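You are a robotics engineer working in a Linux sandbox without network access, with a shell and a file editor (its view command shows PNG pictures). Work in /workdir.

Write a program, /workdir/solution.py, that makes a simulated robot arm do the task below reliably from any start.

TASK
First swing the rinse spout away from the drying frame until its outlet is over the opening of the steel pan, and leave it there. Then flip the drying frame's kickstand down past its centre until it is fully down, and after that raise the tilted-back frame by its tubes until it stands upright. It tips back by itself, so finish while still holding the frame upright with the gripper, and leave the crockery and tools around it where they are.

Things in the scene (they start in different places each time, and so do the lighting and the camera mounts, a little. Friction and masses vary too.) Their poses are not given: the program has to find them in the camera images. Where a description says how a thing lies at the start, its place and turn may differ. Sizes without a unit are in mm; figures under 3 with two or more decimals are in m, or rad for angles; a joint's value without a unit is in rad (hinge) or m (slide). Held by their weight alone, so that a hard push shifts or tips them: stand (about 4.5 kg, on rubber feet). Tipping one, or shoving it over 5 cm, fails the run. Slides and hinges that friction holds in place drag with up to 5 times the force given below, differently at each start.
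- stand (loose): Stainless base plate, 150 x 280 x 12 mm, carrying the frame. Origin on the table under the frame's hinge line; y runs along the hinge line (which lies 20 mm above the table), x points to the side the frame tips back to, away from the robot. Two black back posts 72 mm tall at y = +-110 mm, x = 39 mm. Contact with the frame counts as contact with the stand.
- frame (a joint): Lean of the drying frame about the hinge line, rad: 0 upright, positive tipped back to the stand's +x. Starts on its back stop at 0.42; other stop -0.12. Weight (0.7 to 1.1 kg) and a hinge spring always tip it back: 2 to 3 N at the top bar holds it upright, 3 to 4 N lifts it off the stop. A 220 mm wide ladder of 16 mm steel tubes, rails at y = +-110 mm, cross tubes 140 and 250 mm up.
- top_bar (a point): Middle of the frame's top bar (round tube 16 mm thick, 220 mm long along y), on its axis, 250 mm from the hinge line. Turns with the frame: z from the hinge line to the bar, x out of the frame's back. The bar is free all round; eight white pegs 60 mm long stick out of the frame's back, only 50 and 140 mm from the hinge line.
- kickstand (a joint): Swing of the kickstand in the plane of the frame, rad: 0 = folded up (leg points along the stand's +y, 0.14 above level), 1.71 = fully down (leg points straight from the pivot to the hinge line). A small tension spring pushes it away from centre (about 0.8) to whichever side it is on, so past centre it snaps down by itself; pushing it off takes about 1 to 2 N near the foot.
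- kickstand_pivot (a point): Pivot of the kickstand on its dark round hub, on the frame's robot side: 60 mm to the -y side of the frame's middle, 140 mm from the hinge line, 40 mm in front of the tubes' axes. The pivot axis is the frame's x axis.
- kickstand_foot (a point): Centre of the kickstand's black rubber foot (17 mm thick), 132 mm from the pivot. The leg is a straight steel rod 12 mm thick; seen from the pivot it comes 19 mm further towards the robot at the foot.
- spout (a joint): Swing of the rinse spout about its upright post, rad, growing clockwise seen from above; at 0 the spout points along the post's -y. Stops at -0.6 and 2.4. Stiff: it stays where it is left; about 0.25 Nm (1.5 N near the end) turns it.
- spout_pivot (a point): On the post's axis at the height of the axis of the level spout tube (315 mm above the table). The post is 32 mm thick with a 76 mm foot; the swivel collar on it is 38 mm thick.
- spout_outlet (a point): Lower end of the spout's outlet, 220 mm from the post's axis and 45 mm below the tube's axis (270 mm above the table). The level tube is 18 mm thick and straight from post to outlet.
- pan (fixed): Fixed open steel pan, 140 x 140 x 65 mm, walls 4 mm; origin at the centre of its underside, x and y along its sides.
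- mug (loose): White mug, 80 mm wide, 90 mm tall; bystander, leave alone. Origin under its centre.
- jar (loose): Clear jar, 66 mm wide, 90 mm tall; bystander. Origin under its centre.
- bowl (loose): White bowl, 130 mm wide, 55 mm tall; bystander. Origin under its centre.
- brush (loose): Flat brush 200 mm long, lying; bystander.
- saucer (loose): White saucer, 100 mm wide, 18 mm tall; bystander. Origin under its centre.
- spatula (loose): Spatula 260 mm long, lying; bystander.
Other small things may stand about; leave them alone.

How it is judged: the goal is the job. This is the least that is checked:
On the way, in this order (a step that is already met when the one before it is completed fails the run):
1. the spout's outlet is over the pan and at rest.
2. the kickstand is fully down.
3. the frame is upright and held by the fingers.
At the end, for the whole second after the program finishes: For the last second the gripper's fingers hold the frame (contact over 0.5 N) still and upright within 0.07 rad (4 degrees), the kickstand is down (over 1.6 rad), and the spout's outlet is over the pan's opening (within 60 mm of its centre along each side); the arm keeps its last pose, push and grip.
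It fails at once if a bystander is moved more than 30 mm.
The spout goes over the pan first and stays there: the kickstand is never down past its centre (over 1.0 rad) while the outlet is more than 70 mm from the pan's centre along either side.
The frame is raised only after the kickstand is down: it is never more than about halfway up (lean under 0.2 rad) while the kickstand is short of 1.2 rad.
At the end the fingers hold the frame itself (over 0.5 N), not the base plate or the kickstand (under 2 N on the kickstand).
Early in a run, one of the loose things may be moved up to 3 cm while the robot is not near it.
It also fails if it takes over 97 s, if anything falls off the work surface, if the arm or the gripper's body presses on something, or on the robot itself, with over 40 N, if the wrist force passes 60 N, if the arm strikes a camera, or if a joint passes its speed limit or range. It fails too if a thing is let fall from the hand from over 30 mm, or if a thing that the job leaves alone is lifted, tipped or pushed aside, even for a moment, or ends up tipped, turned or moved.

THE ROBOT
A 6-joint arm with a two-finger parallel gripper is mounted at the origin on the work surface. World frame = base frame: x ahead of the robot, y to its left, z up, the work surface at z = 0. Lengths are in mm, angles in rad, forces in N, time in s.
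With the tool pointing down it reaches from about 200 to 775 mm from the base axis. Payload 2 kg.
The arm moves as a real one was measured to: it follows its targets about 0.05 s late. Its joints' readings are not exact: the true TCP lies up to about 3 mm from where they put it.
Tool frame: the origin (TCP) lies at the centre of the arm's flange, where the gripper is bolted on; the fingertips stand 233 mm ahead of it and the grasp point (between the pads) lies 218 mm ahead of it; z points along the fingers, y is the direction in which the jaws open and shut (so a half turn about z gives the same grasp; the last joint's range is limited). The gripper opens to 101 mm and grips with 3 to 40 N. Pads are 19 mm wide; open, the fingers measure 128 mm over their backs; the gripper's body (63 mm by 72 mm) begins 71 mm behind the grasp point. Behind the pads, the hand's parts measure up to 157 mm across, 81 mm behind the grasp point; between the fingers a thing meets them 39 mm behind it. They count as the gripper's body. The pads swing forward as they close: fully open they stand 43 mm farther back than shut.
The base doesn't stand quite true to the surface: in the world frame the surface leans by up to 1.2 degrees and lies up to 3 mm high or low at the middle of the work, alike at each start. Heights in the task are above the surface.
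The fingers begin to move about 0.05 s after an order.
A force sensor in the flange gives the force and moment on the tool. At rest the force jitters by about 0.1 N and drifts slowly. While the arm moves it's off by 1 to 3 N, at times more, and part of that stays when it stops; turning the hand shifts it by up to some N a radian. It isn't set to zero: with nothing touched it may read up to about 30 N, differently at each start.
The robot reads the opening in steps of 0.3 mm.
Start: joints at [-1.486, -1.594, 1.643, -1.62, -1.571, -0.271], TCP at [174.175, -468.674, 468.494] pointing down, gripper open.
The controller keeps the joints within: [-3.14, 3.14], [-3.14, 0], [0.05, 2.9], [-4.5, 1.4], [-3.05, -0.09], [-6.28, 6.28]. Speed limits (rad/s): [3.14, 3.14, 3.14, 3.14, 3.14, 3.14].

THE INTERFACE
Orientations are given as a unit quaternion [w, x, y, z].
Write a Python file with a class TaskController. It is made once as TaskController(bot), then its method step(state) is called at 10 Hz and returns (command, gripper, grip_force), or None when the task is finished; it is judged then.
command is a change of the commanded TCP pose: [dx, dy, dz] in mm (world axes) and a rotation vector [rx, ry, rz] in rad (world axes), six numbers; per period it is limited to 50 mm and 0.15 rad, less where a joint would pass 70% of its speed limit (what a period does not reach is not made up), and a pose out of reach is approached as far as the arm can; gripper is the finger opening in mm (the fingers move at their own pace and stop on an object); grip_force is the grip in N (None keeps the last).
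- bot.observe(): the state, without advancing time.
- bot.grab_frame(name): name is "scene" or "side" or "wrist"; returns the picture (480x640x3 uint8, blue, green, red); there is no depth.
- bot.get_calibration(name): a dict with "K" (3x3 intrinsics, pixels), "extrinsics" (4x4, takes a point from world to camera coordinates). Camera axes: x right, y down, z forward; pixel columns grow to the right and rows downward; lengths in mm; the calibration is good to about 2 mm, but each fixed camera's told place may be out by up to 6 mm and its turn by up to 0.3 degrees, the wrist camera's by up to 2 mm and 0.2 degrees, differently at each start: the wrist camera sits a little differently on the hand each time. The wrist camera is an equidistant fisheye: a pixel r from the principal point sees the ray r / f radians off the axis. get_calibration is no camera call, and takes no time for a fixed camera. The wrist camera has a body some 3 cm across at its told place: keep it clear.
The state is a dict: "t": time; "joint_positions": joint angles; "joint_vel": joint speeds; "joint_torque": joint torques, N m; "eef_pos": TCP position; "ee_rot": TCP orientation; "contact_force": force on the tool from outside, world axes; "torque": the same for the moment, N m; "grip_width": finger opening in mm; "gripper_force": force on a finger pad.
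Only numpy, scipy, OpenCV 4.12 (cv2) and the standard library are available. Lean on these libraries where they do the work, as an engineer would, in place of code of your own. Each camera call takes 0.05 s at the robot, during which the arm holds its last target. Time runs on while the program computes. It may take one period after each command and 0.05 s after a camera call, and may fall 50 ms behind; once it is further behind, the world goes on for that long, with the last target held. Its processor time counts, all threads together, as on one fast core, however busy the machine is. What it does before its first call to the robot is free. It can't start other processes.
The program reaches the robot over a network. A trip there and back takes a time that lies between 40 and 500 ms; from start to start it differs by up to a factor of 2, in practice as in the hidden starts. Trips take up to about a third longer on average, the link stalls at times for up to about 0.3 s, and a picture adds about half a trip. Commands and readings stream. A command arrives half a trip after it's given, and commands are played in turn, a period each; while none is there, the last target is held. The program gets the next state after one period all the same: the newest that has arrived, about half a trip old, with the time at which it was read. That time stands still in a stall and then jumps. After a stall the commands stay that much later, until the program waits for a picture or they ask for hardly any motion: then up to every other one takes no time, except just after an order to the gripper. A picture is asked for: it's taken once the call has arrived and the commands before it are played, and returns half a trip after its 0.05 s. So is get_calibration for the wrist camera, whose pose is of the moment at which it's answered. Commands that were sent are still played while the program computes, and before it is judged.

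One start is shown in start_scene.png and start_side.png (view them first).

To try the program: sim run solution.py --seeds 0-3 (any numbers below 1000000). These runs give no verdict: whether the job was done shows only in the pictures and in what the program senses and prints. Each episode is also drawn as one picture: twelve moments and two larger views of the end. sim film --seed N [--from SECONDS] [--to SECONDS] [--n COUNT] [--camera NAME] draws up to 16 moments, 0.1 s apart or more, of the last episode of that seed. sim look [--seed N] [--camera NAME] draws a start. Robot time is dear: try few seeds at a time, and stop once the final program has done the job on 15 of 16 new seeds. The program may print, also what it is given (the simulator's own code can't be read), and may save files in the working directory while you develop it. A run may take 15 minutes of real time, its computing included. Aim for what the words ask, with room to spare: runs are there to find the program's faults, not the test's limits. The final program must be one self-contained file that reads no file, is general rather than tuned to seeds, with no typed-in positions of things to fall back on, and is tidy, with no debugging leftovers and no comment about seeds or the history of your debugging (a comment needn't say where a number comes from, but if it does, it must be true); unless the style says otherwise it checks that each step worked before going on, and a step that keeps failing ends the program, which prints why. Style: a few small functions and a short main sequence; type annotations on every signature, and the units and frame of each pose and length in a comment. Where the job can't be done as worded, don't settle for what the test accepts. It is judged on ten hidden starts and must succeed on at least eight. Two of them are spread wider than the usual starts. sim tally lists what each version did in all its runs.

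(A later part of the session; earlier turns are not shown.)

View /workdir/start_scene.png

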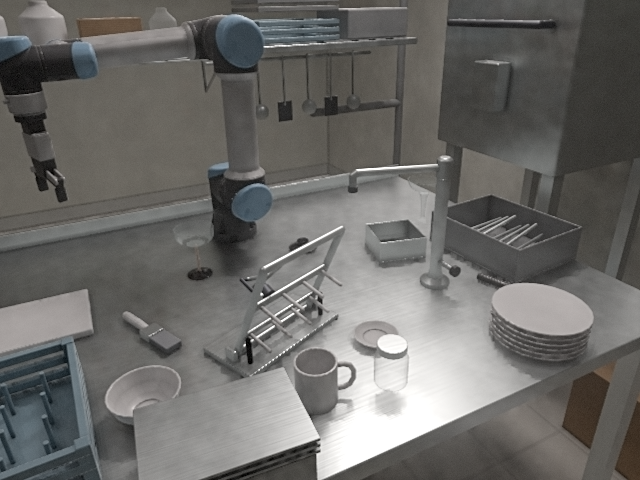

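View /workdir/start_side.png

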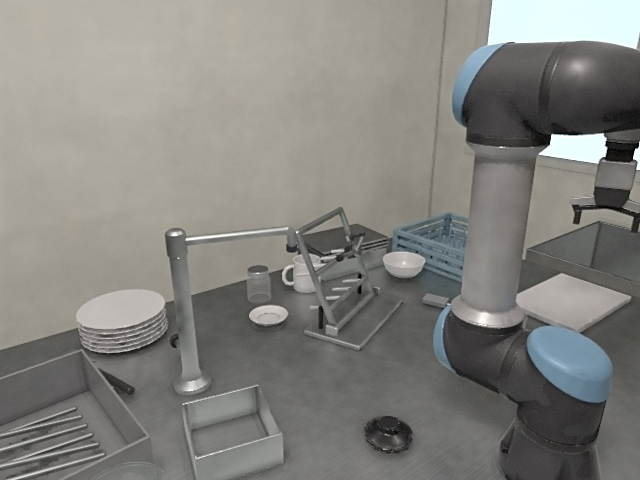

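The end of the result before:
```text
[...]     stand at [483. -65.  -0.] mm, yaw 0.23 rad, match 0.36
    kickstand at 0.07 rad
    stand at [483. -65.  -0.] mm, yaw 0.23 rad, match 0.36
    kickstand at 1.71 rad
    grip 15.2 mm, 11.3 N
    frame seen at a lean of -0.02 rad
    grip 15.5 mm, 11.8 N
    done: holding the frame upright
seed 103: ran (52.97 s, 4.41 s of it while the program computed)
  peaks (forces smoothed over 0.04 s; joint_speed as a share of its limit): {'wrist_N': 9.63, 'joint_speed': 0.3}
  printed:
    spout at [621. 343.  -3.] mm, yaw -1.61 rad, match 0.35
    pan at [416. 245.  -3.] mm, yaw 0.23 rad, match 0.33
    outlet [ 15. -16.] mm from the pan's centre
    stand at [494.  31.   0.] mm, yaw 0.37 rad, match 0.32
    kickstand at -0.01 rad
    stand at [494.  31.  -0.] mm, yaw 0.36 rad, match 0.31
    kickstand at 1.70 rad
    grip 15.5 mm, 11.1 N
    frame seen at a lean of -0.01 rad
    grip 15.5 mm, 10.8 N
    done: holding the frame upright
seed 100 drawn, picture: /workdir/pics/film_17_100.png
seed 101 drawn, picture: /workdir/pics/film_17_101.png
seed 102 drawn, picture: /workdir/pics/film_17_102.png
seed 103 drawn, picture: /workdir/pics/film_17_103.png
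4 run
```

```bash
cd /workdir; for r in 104-107 108-111 112-115; do sim run solution.py --seeds $r > out_$r.txt; cat out_$r.txt | grep -v "^  printed"; [ $(grep -c "done: holding" out_$r.txt) = 4 ] || break; done
```

```text
seed 104: ran (53.21 s, 4.15 s of it while the program computed)
  peaks (forces smoothed over 0.04 s; joint_speed as a share of its limit): {'wrist_N': 12.05, 'joint_speed': 0.32}
    spout at [593. 380.  -4.] mm, yaw -1.77 rad, match 0.35
    pan at [375. 334.  -9.] mm, yaw 0.24 rad, match 0.31
    outlet [-1.  0.] mm from the pan's centre
    stand at [ 468. -115.    2.] mm, yaw -0.27 rad, match 0.34
    kickstand at 0.06 rad
    stand at [ 463. -114.    3.] mm, yaw -0.26 rad, match 0.30
    kickstand at 1.70 rad
    grip 15.5 mm, 11.0 N
    frame seen at a lean of -0.00 rad
    grip 15.5 mm, 9.9 N
    done: holding the frame upright
seed 105: ran (57.18 s, 4.28 s of it while the program computed)
  peaks (forces smoothed over 0.04 s; joint_speed as a share of its limit): {'wrist_N': 11.35, 'joint_speed': 0.32}
    spout at [616. 380.  -3.] mm, yaw -1.41 rad, match 0.35
    pan at [409. 362.  -7.] mm, yaw -0.05 rad, match 0.30
    outlet [-17.  15.] mm from the pan's centre
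    stand at [475. -85.   1.] mm, yaw -0.36 rad, match 0.36
    kickstand at 0.05 rad
    stand at [475. -85.   1.] mm, yaw -0.36 rad, match 0.36
    kickstand at 1.72 rad
    grip 15.2 mm, 11.3 N
    frame seen at a lean of -0.08 rad
    grip 15.2 mm, 11.5 N
    done: holding the frame upright
seed 106: ran (52.17 s, 4.16 s of it while the program computed)
  peaks (forces smoothed over 0.04 s; joint_speed as a share of its limit): {'wrist_N': 10.66, 'joint_speed': 0.35}
    spout at [662. 145.  -0.] mm, yaw -1.35 rad, match 0.37
    pan at [450.  63.  -4.] mm, yaw -0.22 rad, match 0.37
    outlet [4. 2.] mm from the pan's centre
    stand at [ 542. -240.    4.] mm, yaw -0.33 rad, match 0.31
    kickstand at -0.00 rad
    stand at [ 543. -240.    4.] mm, yaw -0.33 rad, match 0.30
    kickstand at 1.72 rad
    grip 15.2 mm, 11.4 N
    frame seen at a lean of 0.02 rad
    grip 15.2 mm, 11.3 N
    done: holding the frame upright
seed 107: ran (50.68 s, 4.62 s of it while the program computed)
  peaks (forces smoothed over 0.04 s; joint_speed as a share of its limit): {'wrist_N': 11.25, 'joint_speed': 0.36}
    spout at [519. 363.  -4.] mm, yaw -1.93 rad, match 0.37
    pan at [296. 312. -10.] mm, yaw 1.28 rad, match 0.28
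    outlet [ 4. -5.] mm from the pan's centre
    stand at [ 486. -136.    3.] mm, yaw 0.03 rad, match 0.26
    kickstand at -0.01 rad
    stand at [ 486. -136.    2.] mm, yaw 0.03 rad, match 0.26
    kickstand at 1.70 rad
    grip 15.2 mm, 11.2 N
    frame seen at a lean of 0.04 rad
    grip 15.2 mm, 11.3 N
    done: holding the frame upright
seed 104 drawn, picture: /workdir/pics/film_21_104.png
seed 105 drawn, picture: /workdir/pics/film_21_105.png
seed 106 drawn, picture: /workdir/pics/film_21_106.png
seed 107 drawn, picture: /workdir/pics/film_21_107.png
4 run
seed 108: ran (56.14 s, 4.47 s of it while the program computed)
  peaks (forces smoothed over 0.04 s; joint_speed as a share of its limit): {'wrist_N': 15.44, 'joint_speed': 0.32}
    spout at [610. 165.  -2.] mm, yaw -1.70 rad, match 0.36
    pan at [402. 137.  -6.] mm, yaw 1.38 rad, match 0.35
    outlet [-5. 12.] mm from the pan's centre
    stand at [ 449. -181.    0.] mm, yaw -0.38 rad, match 0.33
    kickstand at -0.00 rad
    stand at [ 449. -181.    0.] mm, yaw -0.38 rad, match 0.33
    kickstand at 1.72 rad
    grip 15.5 mm, 11.2 N
    frame seen at a lean of -0.05 rad
    grip 15.5 mm, 11.1 N
    done: holding the frame upright
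seed 109: ran (54.77 s, 4.54 s of it while the program computed)
  peaks (forces smoothed over 0.04 s; joint_speed as a share of its limit): {'wrist_N': 14.84, 'joint_speed': 0.34}
    spout at [578. 335.  -2.] mm, yaw -1.94 rad, match 0.33
    pan at [383. 297. -10.] mm, yaw 1.47 rad, match 0.30
    outlet [-7. 22.] mm from the pan's centre
    stand at [413. -35.   1.] mm, yaw -0.21 rad, match 0.32
    kickstand at -0.07 rad
    stand at [413. -34.  -0.] mm, yaw -0.21 rad, match 0.32
    kickstand at 1.72 rad
    grip 15.2 mm, 11.3 N
    frame seen at a lean of 0.01 rad
    grip 15.2 mm, 11.6 N
    done: holding the frame upright
seed 110: ran (56.91 s, 4.71 s of it while the program computed)
  peaks (forces smoothed over 0.04 s; joint_speed as a share of its limit): {'wrist_N': 11.54, 'joint_speed': 0.34}
    spout at [568. 354.  -2.] mm, yaw -1.70 rad, match 0.35
    pan at [352. 313.  -7.] mm, yaw -0.05 rad, match 0.29
    outlet [-4. -2.] mm from the pan's centre
    stand at [501. -23.   2.] mm, yaw 0.28 rad, match 0.36
    kickstand at -0.00 rad
    stand at [501. -23.   2.] mm, yaw 0.28 rad, match 0.37
    kickstand at 1.71 rad
    grip 15.2 mm, 10.9 N
    frame seen at a lean of 0.04 rad
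    grip 15.2 mm, 10.9 N
    done: holding the frame upright
seed 111: ran (57.07 s, 4.3 s of it while the program computed)
  peaks (forces smoothed over 0.04 s; joint_speed as a share of its limit): {'wrist_N': 10.22, 'joint_speed': 0.35}
    spout at [645. 147.  -2.] mm, yaw -1.39 rad, match 0.33
    pan at [429. 138.  -9.] mm, yaw 1.56 rad, match 0.34
    outlet [1. 7.] mm from the pan's centre
    stand at [ 498. -107.    2.] mm, yaw 0.12 rad, match 0.27
    kickstand at -0.00 rad
    stand at [ 497. -107.    3.] mm, yaw 0.12 rad, match 0.29
    kickstand at 1.70 rad
    grip 15.2 mm, 11.1 N
    frame seen at a lean of 0.03 rad
    grip 15.2 mm, 11.1 N
    done: holding the frame upright
seed 108 drawn, picture: /workdir/pics/film_25_108.png
seed 109 drawn, picture: /workdir/pics/film_25_109.png
seed 110 drawn, picture: /workdir/pics/film_25_110.png
seed 111 drawn, picture: /workdir/pics/film_25_111.png
4 run
seed 112: ran (51.18 s, 3.91 s of it while the program computed)
  peaks (forces smoothed over 0.04 s; joint_speed as a share of its limit): {'wrist_N': 10.54, 'joint_speed': 0.35}
    spout at [562. 344.  -1.] mm, yaw -1.81 rad, match 0.33
    pan at [342. 358.  -7.] mm, yaw 0.11 rad, match 0.30
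    outlet [-6. -5.] mm from the pan's centre
    stand at [511. -67.   2.] mm, yaw -0.35 rad, match 0.36
    kickstand at -0.00 rad
    stand at [511. -67.   3.] mm, yaw -0.36 rad, match 0.37
    kickstand at 1.71 rad
    grip 15.2 mm, 11.3 N
    frame seen at a lean of 0.02 rad
    grip 15.2 mm, 11.2 N
    done: holding the frame upright
seed 113: ran (53.86 s, 3.93 s of it while the program computed)
  peaks (forces smoothed over 0.04 s; joint_speed as a share of its limit): {'wrist_N': 10.03, 'joint_speed': 0.36}
    spout at [580. 248.  -4.] mm, yaw -1.91 rad, match 0.33
    pan at [368. 257.  -9.] mm, yaw 1.26 rad, match 0.26
    outlet [-3. 11.] mm from the pan's centre
    stand at [ 481. -127.    3.] mm, yaw -0.11 rad, match 0.24
    kickstand at -0.00 rad
    stand at [ 481. -126.    3.] mm, yaw -0.11 rad, match 0.25
    kickstand at 1.70 rad
    grip 15.2 mm, 11.7 N
    frame seen at a lean of 0.02 rad
    grip 15.2 mm, 11.7 N
    done: holding the frame upright
seed 114: ran (54.55 s, 4.12 s of it while the program computed)
  peaks (forces smoothed over 0.04 s; joint_speed as a share of its limit): {'wrist_N': 14.66, 'joint_speed': 0.52}
    spout at [630. 318.  -4.] mm, yaw -1.53 rad, match 0.38
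    pan at [416. 304.  -9.] mm, yaw 1.52 rad, match 0.30
    outlet [17. 13.] mm from the pan's centre
    stand at [451. -92.   0.] mm, yaw 0.56 rad, match 0.33
    kickstand at 0.05 rad
    stand at [452. -93.   0.] mm, yaw 0.56 rad, match 0.34
    kickstand at 1.71 rad
    grip 15.5 mm, 11.1 N
    frame seen at a lean of 0.03 rad
    grip 15.5 mm, 11.3 N
    done: holding the frame upright
seed 115: ran (52.55 s, 3.99 s of it while the program computed)
  peaks (forces smoothed over 0.04 s; joint_speed as a share of its limit): {'wrist_N': 17.94, 'joint_speed': 0.42}
    spout at [639. 347.  -6.] mm, yaw -1.65 rad, match 0.35
    pan at [414. 285.  -8.] mm, yaw 1.31 rad, match 0.27
    outlet [-10. -16.] mm from the pan's centre
    stand at [ 384. -167.   -0.] mm, yaw -0.04 rad, match 0.30
    kickstand at 0.06 rad
    stand at [ 384. -168.   -0.] mm, yaw -0.04 rad, match 0.29
    kickstand at 1.71 rad
    grip 15.2 mm, 11.4 N
    frame seen at a lean of -0.01 rad
    grip 15.2 mm, 12.3 N
    done: holding the frame upright
seed 112 drawn, picture: /workdir/pics/film_29_112.png
seed 113 drawn, picture: /workdir/pics/film_29_113.png
seed 114 drawn, picture: /workdir/pics/film_29_114.png
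seed 115 drawn, picture: /workdir/pics/film_29_115.png
4 run
```

```bash
cd /workdir; python3 -c "
import cv2,numpy as np,glob
im=[cv2.imread(glob.glob(f'pics/film_*_{s}.png')[0])[675:] for s in range(100,116)]
im=[cv2.resize(i,None,fx=.8,fy=.8,interpolation=cv2.INTER_AREA) for i in im]
for n,k in (('a',0),('b',8)): cv2.imwrite(n+'.png',np.vstack([np.hstack(im[k+2*r:k+2*r+2]) for r in range(4)]))
"; sim film --seed 104 --from 29 --to 38 --n 16 --camera scene; sim tally
```

View /workdir/a.png

View /workdir/b.png

View /workdir/pics/film_21_105.png

```text
picture: /workdir/pics/part_5_104.png
version 1, dev/cal.py: 1 runs, on seeds 0; peak wrist force 0 N, highest fall 0 mm, largest shift of a thing to be left alone 0 mm
version 2, dev/collect.py: 4 runs, on seeds 0-3; peak wrist force 4 N, highest fall 0 mm, largest shift of a thing to be left alone 0 mm
version 3, dev/logged.py: 2 runs, on seeds 0-1; peak wrist force 13 N, highest fall 0 mm, largest shift of a thing to be left alone 0 mm
version 4, dev/logged.py: 4 runs, on seeds 4-7; peak wrist force 33 N, highest fall 0 mm, largest shift of a thing to be left alone 0 mm
version 5, dev/logged.py: 1 runs, on seeds 5; peak wrist force 33 N, highest fall 0 mm, largest shift of a thing to be left alone 0 mm
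version 6, solution.py as it stands: 17 runs, on seeds 5,100-115; peak wrist force 18 N, highest fall 0 mm, largest shift of a thing to be left alone 0 mm
```

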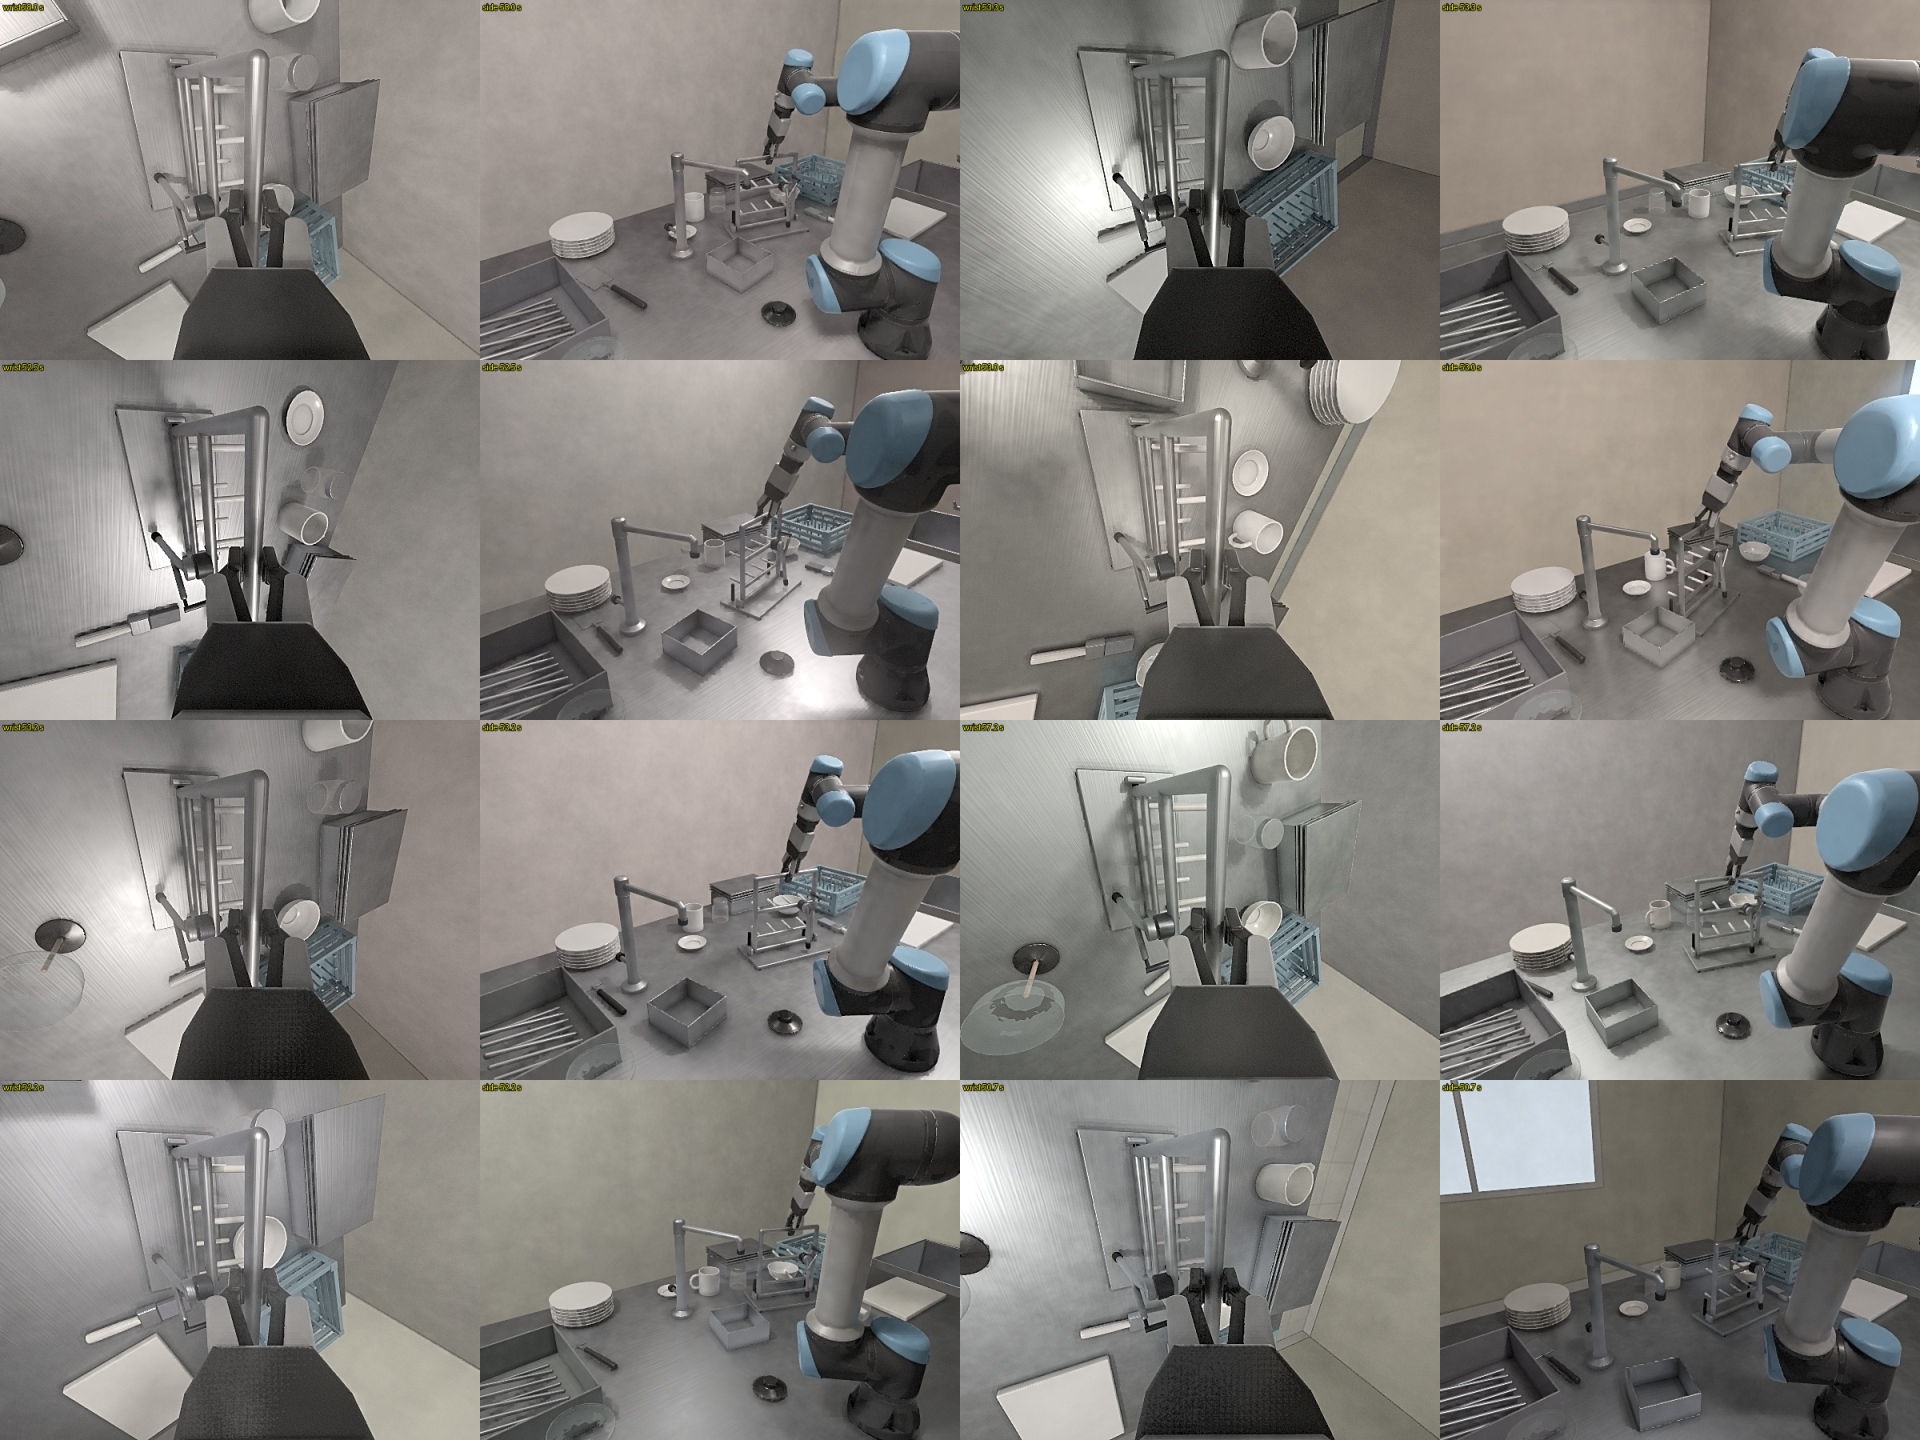

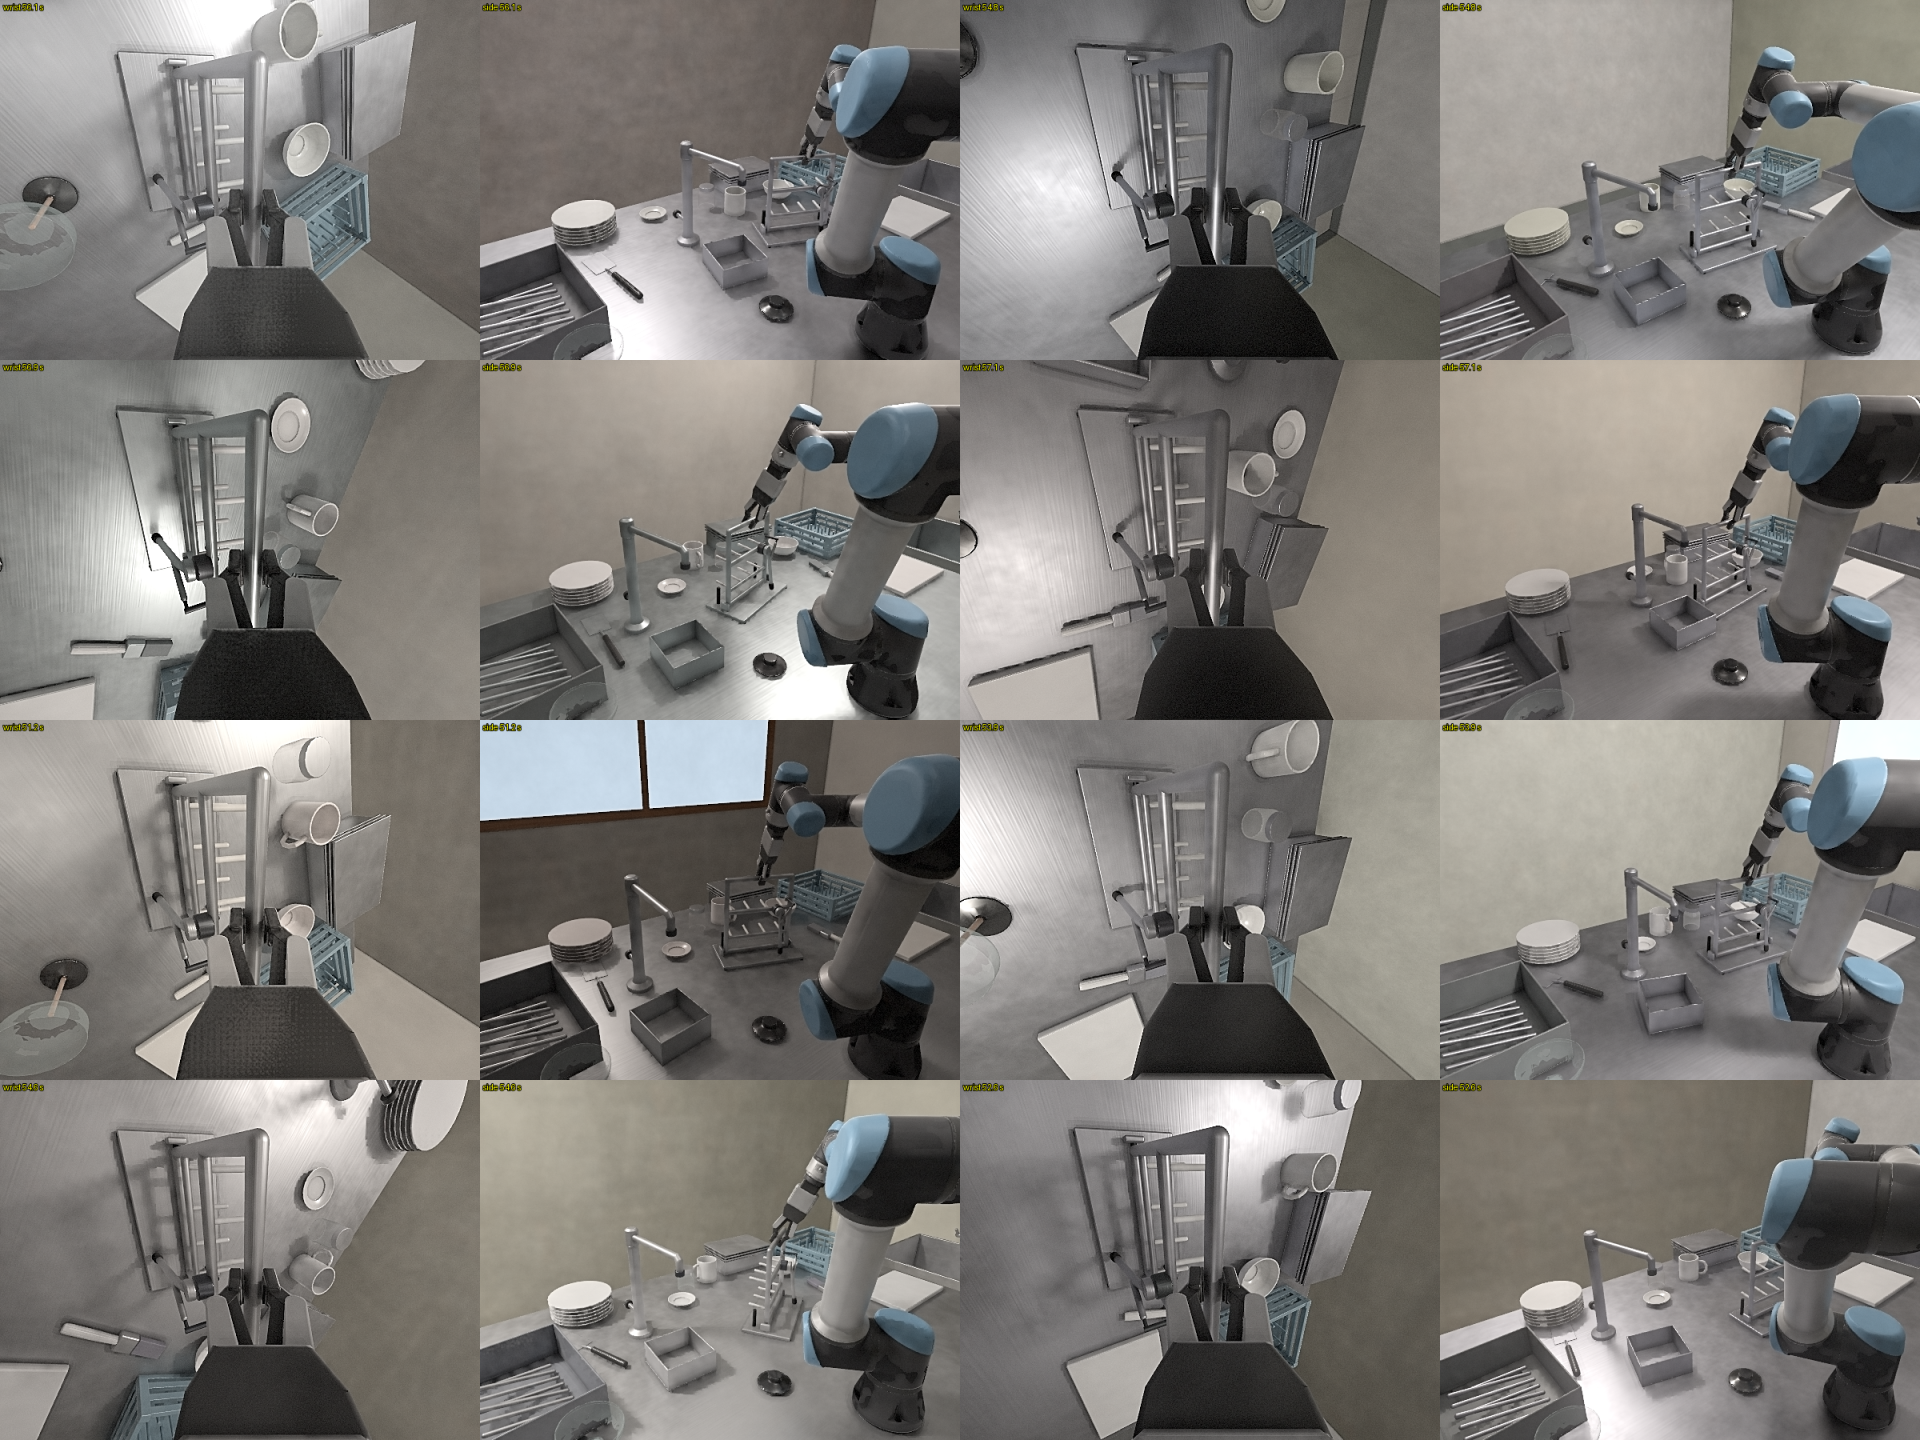

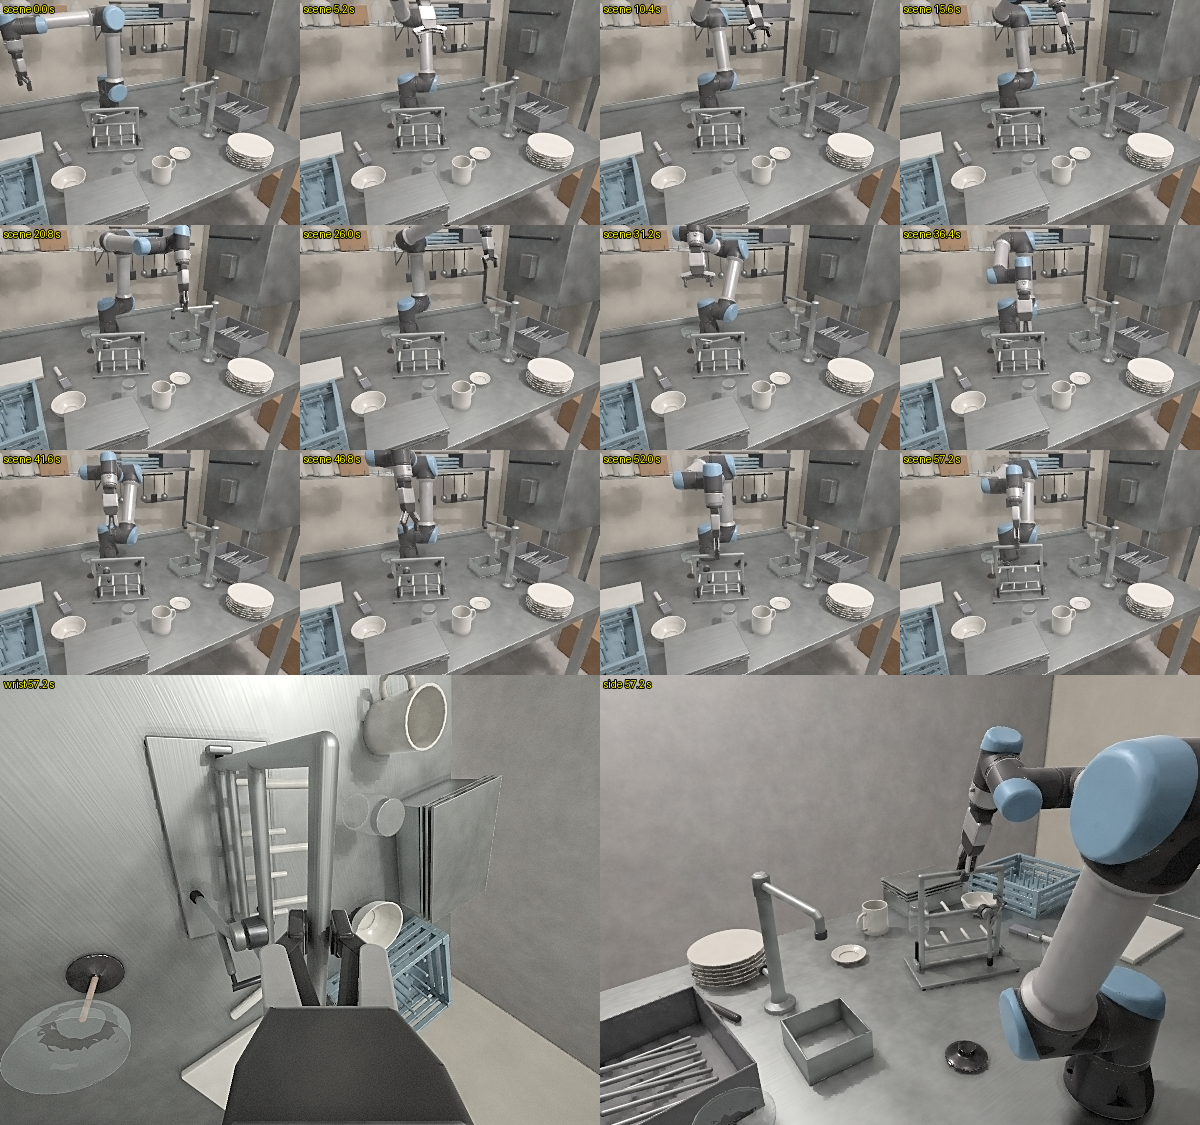

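View /workdir/pics/part_5_104.png

```bash
cd /workdir; rm -f a.png b.png out_*.txt; sed -n '245,500p' solution.py; wc -l solution.py; awk 'length>100' solution.py
```

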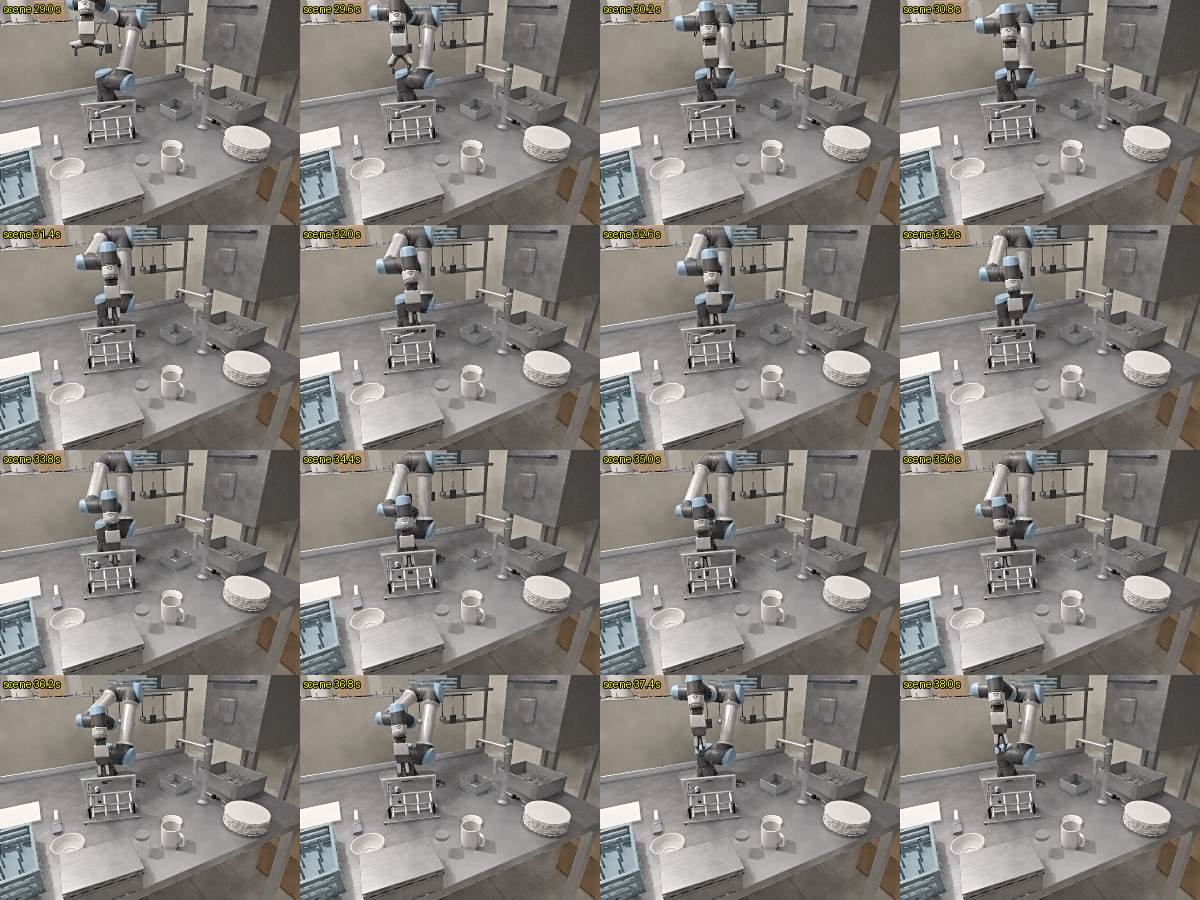

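```text
    legs = [sample_tubes([(leg_point(swing, 30), leg_point(swing, 120), 6)], 8) for swing in swings]
    edges = [edge_score(views, leg, stand[None], FINE)[0] for leg in legs]
    return float(swings[np.argmax(np.mean(darkness, axis=0) + edges)])


def measure_lean(views: Sequence[View], stand: Placement) -> float:
    """The drying frame's lean in rad."""
    def match(lean: float) -> float:
        return edge_score(views, sample_tubes(frame_tubes(lean), 10), stand[None], MEDIUM)[0]
    return float(max(np.arange(-0.12, BACK_STOP + 0.01, 0.01), key=match))


# ---------------------------------------------------------------- arm

class Arm:
    """Motions as generators that yield one command each period."""

    def __init__(self, bot: Any) -> None:
        self.bot = bot
        self.state = bot.observe()
        self.target = self.measured()  # commanded TCP pose
        self.opening, self.grip_force = WIDE_OPEN, FIRM_GRIP

    def measured(self) -> Pose:
        pose = shift(*self.state["eef_pos"])
        pose[:3, :3] = Rotation.from_quat(self.state["ee_rot"], scalar_first=True).as_matrix()
        return pose

    def command(self, pose: Pose) -> Command:
        change, self.target = difference(self.target, pose), pose
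        return change, self.opening, self.grip_force

    def wait(self, seconds: float) -> Motion:
        for _ in range(round(seconds / PERIOD)):
            yield self.command(self.target)

    def settle(self) -> Motion:
        """Wait until the arm rests on its target, allowing for its give under load."""
        for _ in range(25):
            yield self.command(self.target)
            error = abs(difference(self.measured(), self.target))
            at_rest = max(abs(self.state["joint_vel"])) < 0.02
            if at_rest and max(error[:3]) < 5 and max(error[3:]) < 0.025:
                return
        self.target = self.measured()
        raise StepFailed("the arm did not reach its target")

    def follow(self, path: Callable[[float], Pose], speed: float, guarded: bool = True) -> Motion:
        """Take the TCP along path(0..1) at a mean `speed` in mm/s, easing in and out."""
        marks = [path(u) for u in np.linspace(0, 1, 11)]
        legs = np.array([difference(a, b) for a, b in zip(marks, marks[1:])])
        length, angle = np.linalg.norm(legs.reshape(-1, 2, 3), axis=2).sum(axis=0)
        count = int(max(length / speed, angle / TURN_SPEED) / PERIOD) + 3
        rest_force = np.array(self.state["contact_force"])
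        for u in np.linspace(0, 1, count + 1)[1:]:
            yield self.command(path(u * u * (3 - 2 * u)))
            if guarded and np.linalg.norm(self.state["contact_force"] - rest_force) > FORCE_LIMIT:
                raise StepFailed("the hand met an unexpected force")
        yield from self.settle()

    def move(self, goal: Pose, speed: float, guarded: bool = True) -> Motion:
        """Take the TCP straight to `goal`."""
        start, change = self.target, difference(self.target, goal)

        def line(u: float) -> Pose:
            pose = shift(*start[:3, 3] + u * change[:3])
            pose[:3, :3] = Rotation.from_rotvec(u * change[3:]).as_matrix() @ start[:3, :3]
            return pose

        yield from self.follow(line, speed, guarded)

    def set_fingers(self, opening: float, force: float = FIRM_GRIP) -> Motion:
        """Move the fingers to `opening` mm; wait until they are there or press on something."""
        closing = opening < self.opening
        self.opening, self.grip_force = opening, force
        for _ in range(30):
            yield self.command(self.target)
            pressing = closing and self.state["gripper_force"] > 0.6 * self.grip_force
            if pressing or abs(self.state["grip_width"] - opening) < 1.5:
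                return

    def approach(self, goal: Pose, opening: float) -> Motion:
        """Come to `goal` along the fingers, which are first set to `opening` mm."""
        self.opening = opening
        yield from self.move(goal @ shift(0, 0, -STANDOFF), FREE_SPEED)
        yield from self.set_fingers(opening)
        yield from self.move(goal, NEAR_SPEED)

    def withdraw(self, opening: float) -> Motion:
        """Set the fingers to `opening` mm and back out along them."""
        yield from self.set_fingers(opening)
        yield from self.move(self.target @ shift(0, 0, -STANDOFF), 2 * NEAR_SPEED, guarded=False)

    def view(self, camera: str) -> View:
        image = self.bot.grab_frame(camera)
        return View(image, self.bot.get_calibration(camera), camera == "wrist")

    def look(self, about: Sequence[float], offsets: Sequence[float], inset: float,
             height: float) -> Motion:
        """Wrist views from above, at `offsets` rad round the base from `about` (world mm).

        The TCP stays `inset` mm nearer to the base axis than `about`, at z = `height` mm.
        """
        self.opening = WIDE_OPEN
        bearing = np.arctan2(about[1], about[0])
        radius = max(MIN_LOOK_RADIUS, np.hypot(about[0], about[1]) - inset)
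        views = []
        for offset in offsets:
            pose = turn("z", bearing + offset) @ shift(radius, 0, height) @ pointing_down(0.5)
            yield from self.move(pose, FREE_SPEED)
            views.append(self.view("wrist"))
        return views


# ---------------------------------------------------------------- the job

def retried(name: str, attempt: Callable[[], Motion]) -> Motion:
    """Run `attempt` until it works, and give up after TRIES failures."""
    for _ in range(TRIES):
        try:
            return (yield from attempt())
        except StepFailed as failure:
            reason = f"{name}: {failure}"
            print(reason)
    raise StepFailed(f"{reason} ({TRIES} tries)")


class Job:
    """The steps of the task, with the latest placements of the things."""

    spout: Placement
    pan: Placement
    stand: Placement

    def __init__(self, arm: Arm) -> None:
        self.arm = arm

    def survey(self) -> Motion:
        """Find the spout and the pan, and roughly the stand, which may yet be nudged."""
        fixed = [self.arm.view("scene"), self.arm.view("side")]
        wide = fixed + (yield from self.arm.look((390, 0), (-0.35, 0.0, 0.35), 0, 680))
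        base = (0, 0)
        self.stand = search(wide, STAND, candidates(base, 330, 750, np.arange(-1.2, 1.0, 0.1)))
        rough = search(wide, SPOUT, candidates(base, 400, 900, np.arange(-2.6, -0.5, 0.1)))
        close = fixed + (yield from self.arm.look(rough, (0.05, -0.25), 320, 680))
        self.spout = locate("spout", close, SPOUT,
                            candidates(rough, 0, 48, rough[3] + np.arange(-0.4, 0.41, 0.05), 6))
        self.pan = locate("pan", close, PAN, candidates(
            self.spout, SPOUT_REACH - 70, SPOUT_REACH + 70, np.arange(0, np.pi / 2, 0.1), 8))

    def swing_spout(self) -> Motion:
        """Cage the level tube between the fingers and carry it round the post to the pan."""
        post = pose_of(self.spout)
        pan_x, pan_y = (np.linalg.inv(post) @ [*self.pan[:3], 1])[:2]
        swing = np.arctan2(pan_y, pan_x)
        # TCP in the spout's frame: jaws across the tube, leaning towards the robot for reach.
        hold = shift(165, 0, SPOUT_HEIGHT) @ turn("yx", np.pi, 0.3) @ shift(0, 0, -GRASP_POINT)
        try:
            yield from self.arm.approach(post @ hold, 60)
            yield from self.arm.set_fingers(23)
            yield from self.arm.follow(lambda u: post @ turn("z", u * swing) @ hold, NEAR_SPEED)
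        except StepFailed as failure:
            print(f"spout swing cut short: {failure}")
        yield from self.arm.withdraw(60)
        views = yield from self.arm.look(self.pan, (0,), 120, 680)
        self.spout = measure_spout(views + [self.arm.view("scene")], self.spout)
        outlet = pose_of(self.spout) @ [SPOUT_REACH, 0, 270, 1]
        offset = (np.linalg.inv(pose_of(self.pan)) @ outlet)[:2]  # mm, pan's frame
        print(f"outlet {offset.round()} mm from the pan's centre")
        if max(abs(offset)) > 45:
            raise StepFailed("the outlet is not over the pan")

    def inspect_stand(self) -> Motion:
        """Locate the stand from close by; returns the kickstand's swing in rad."""
        views = yield from self.arm.look(self.stand, (0.2, -0.2), 190, 590)
        yaws = self.stand[3] + np.arange(-0.4, 0.41, 0.05)
        self.stand = locate("stand", views, STAND, candidates(self.stand, 0, 84, yaws, 6))
        swing = measure_kickstand(views, self.stand)
        print(f"kickstand at {swing:.2f} rad")
        return swing

    def flip_kickstand(self) -> Motion:
        """Sweep the leg down with the shut fingertips, which reach just past it."""
        stand = pose_of(self.stand)

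        def sweep(u: float) -> Pose:
            tip = leg_point(-0.3 + u * 1.65, 100, depth=-30)
            return stand @ shift(*tip) @ pointing_down(0.45) @ shift(0, 0, -FINGERTIP)

        try:
            yield from self.arm.approach(sweep(0), 0)
            yield from self.arm.follow(sweep, PUSH_SPEED)
        except StepFailed as failure:
            print(f"kickstand sweep cut short: {failure}")
        yield from self.arm.withdraw(0)
        yield from self.arm.move(shift(0, 0, 150) @ self.arm.target, FREE_SPEED)
        if (yield from retried("inspect stand", self.inspect_stand)) < 1.6:
            raise StepFailed("the kickstand is not fully down")

    def raise_frame(self) -> Motion:
        """Grip the top bar and turn it about the hinge line until the frame is upright."""
        stand = pose_of(self.stand)
        # Gripping a little in front of the bar keeps the jaws from pressing it into its stop.
        first = BACK_STOP - 0.025
        # TCP in the drying frame's axes: jaws across the bar, fingers about plumb at first.
        hold = (shift(0, 0, BAR_HEIGHT) @ pointing_down(BACK_STOP + 0.05) @ turn("z", -np.pi / 2)
                @ shift(0, 0, -GRASP_POINT))

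        def arc(start: float, end: float) -> Callable[[float], Pose]:
            return lambda u: stand @ leaning(start + u * (end - start)) @ hold

        gripped = False
        try:
            yield from self.arm.approach(stand @ leaning(first) @ hold, 60)
            yield from self.arm.set_fingers(0, LIGHT_GRIP)
            yield from self.check_grip()
            gripped = True
            yield from self.arm.follow(arc(first, 0), PUSH_SPEED)
            self.check_upright()
            yield from self.check_grip()
        except StepFailed:
            if gripped:  # Lay the frame back on its stop before letting go.
                frame = np.linalg.inv(stand) @ self.arm.target @ np.linalg.inv(hold)
                lean = np.arctan2(frame[0, 2], frame[2, 2])
                yield from self.arm.follow(arc(lean, first), PUSH_SPEED, guarded=False)
            yield from self.arm.withdraw(60)
            yield from retried("inspect stand", self.inspect_stand)
            raise

    def check_upright(self) -> None:
        """A coarse check with the fixed cameras; the arm's own pose is the finer measure."""
        lean = measure_lean([self.arm.view("scene"), self.arm.view("side")], self.stand)
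        print(f"frame seen at a lean of {lean:.2f} rad")
        if lean > 0.12:
            raise StepFailed("the frame did not come up")

    def check_grip(self) -> Motion:
        """Make sure that the fingers are shut on the 16 mm bar."""
        yield from self.arm.wait(0.5)
        width, force = self.arm.state["grip_width"], self.arm.state["gripper_force"]
        print(f"grip {width:.1f} mm, {force:.1f} N")
        if not (11 < width < 21 and force > 2):
            raise StepFailed("the top bar is not between the fingers")

    def run(self) -> Motion:
        try:
            yield from retried("survey", self.survey)
            yield from retried("swing spout", self.swing_spout)
            yield from retried("inspect stand", self.inspect_stand)
            yield from retried("flip kickstand", self.flip_kickstand)
            yield from retried("raise frame", self.raise_frame)
            print("done: holding the frame upright")
        except StepFailed as failure:
            print(f"giving up: {failure}")


508 solution.py
```

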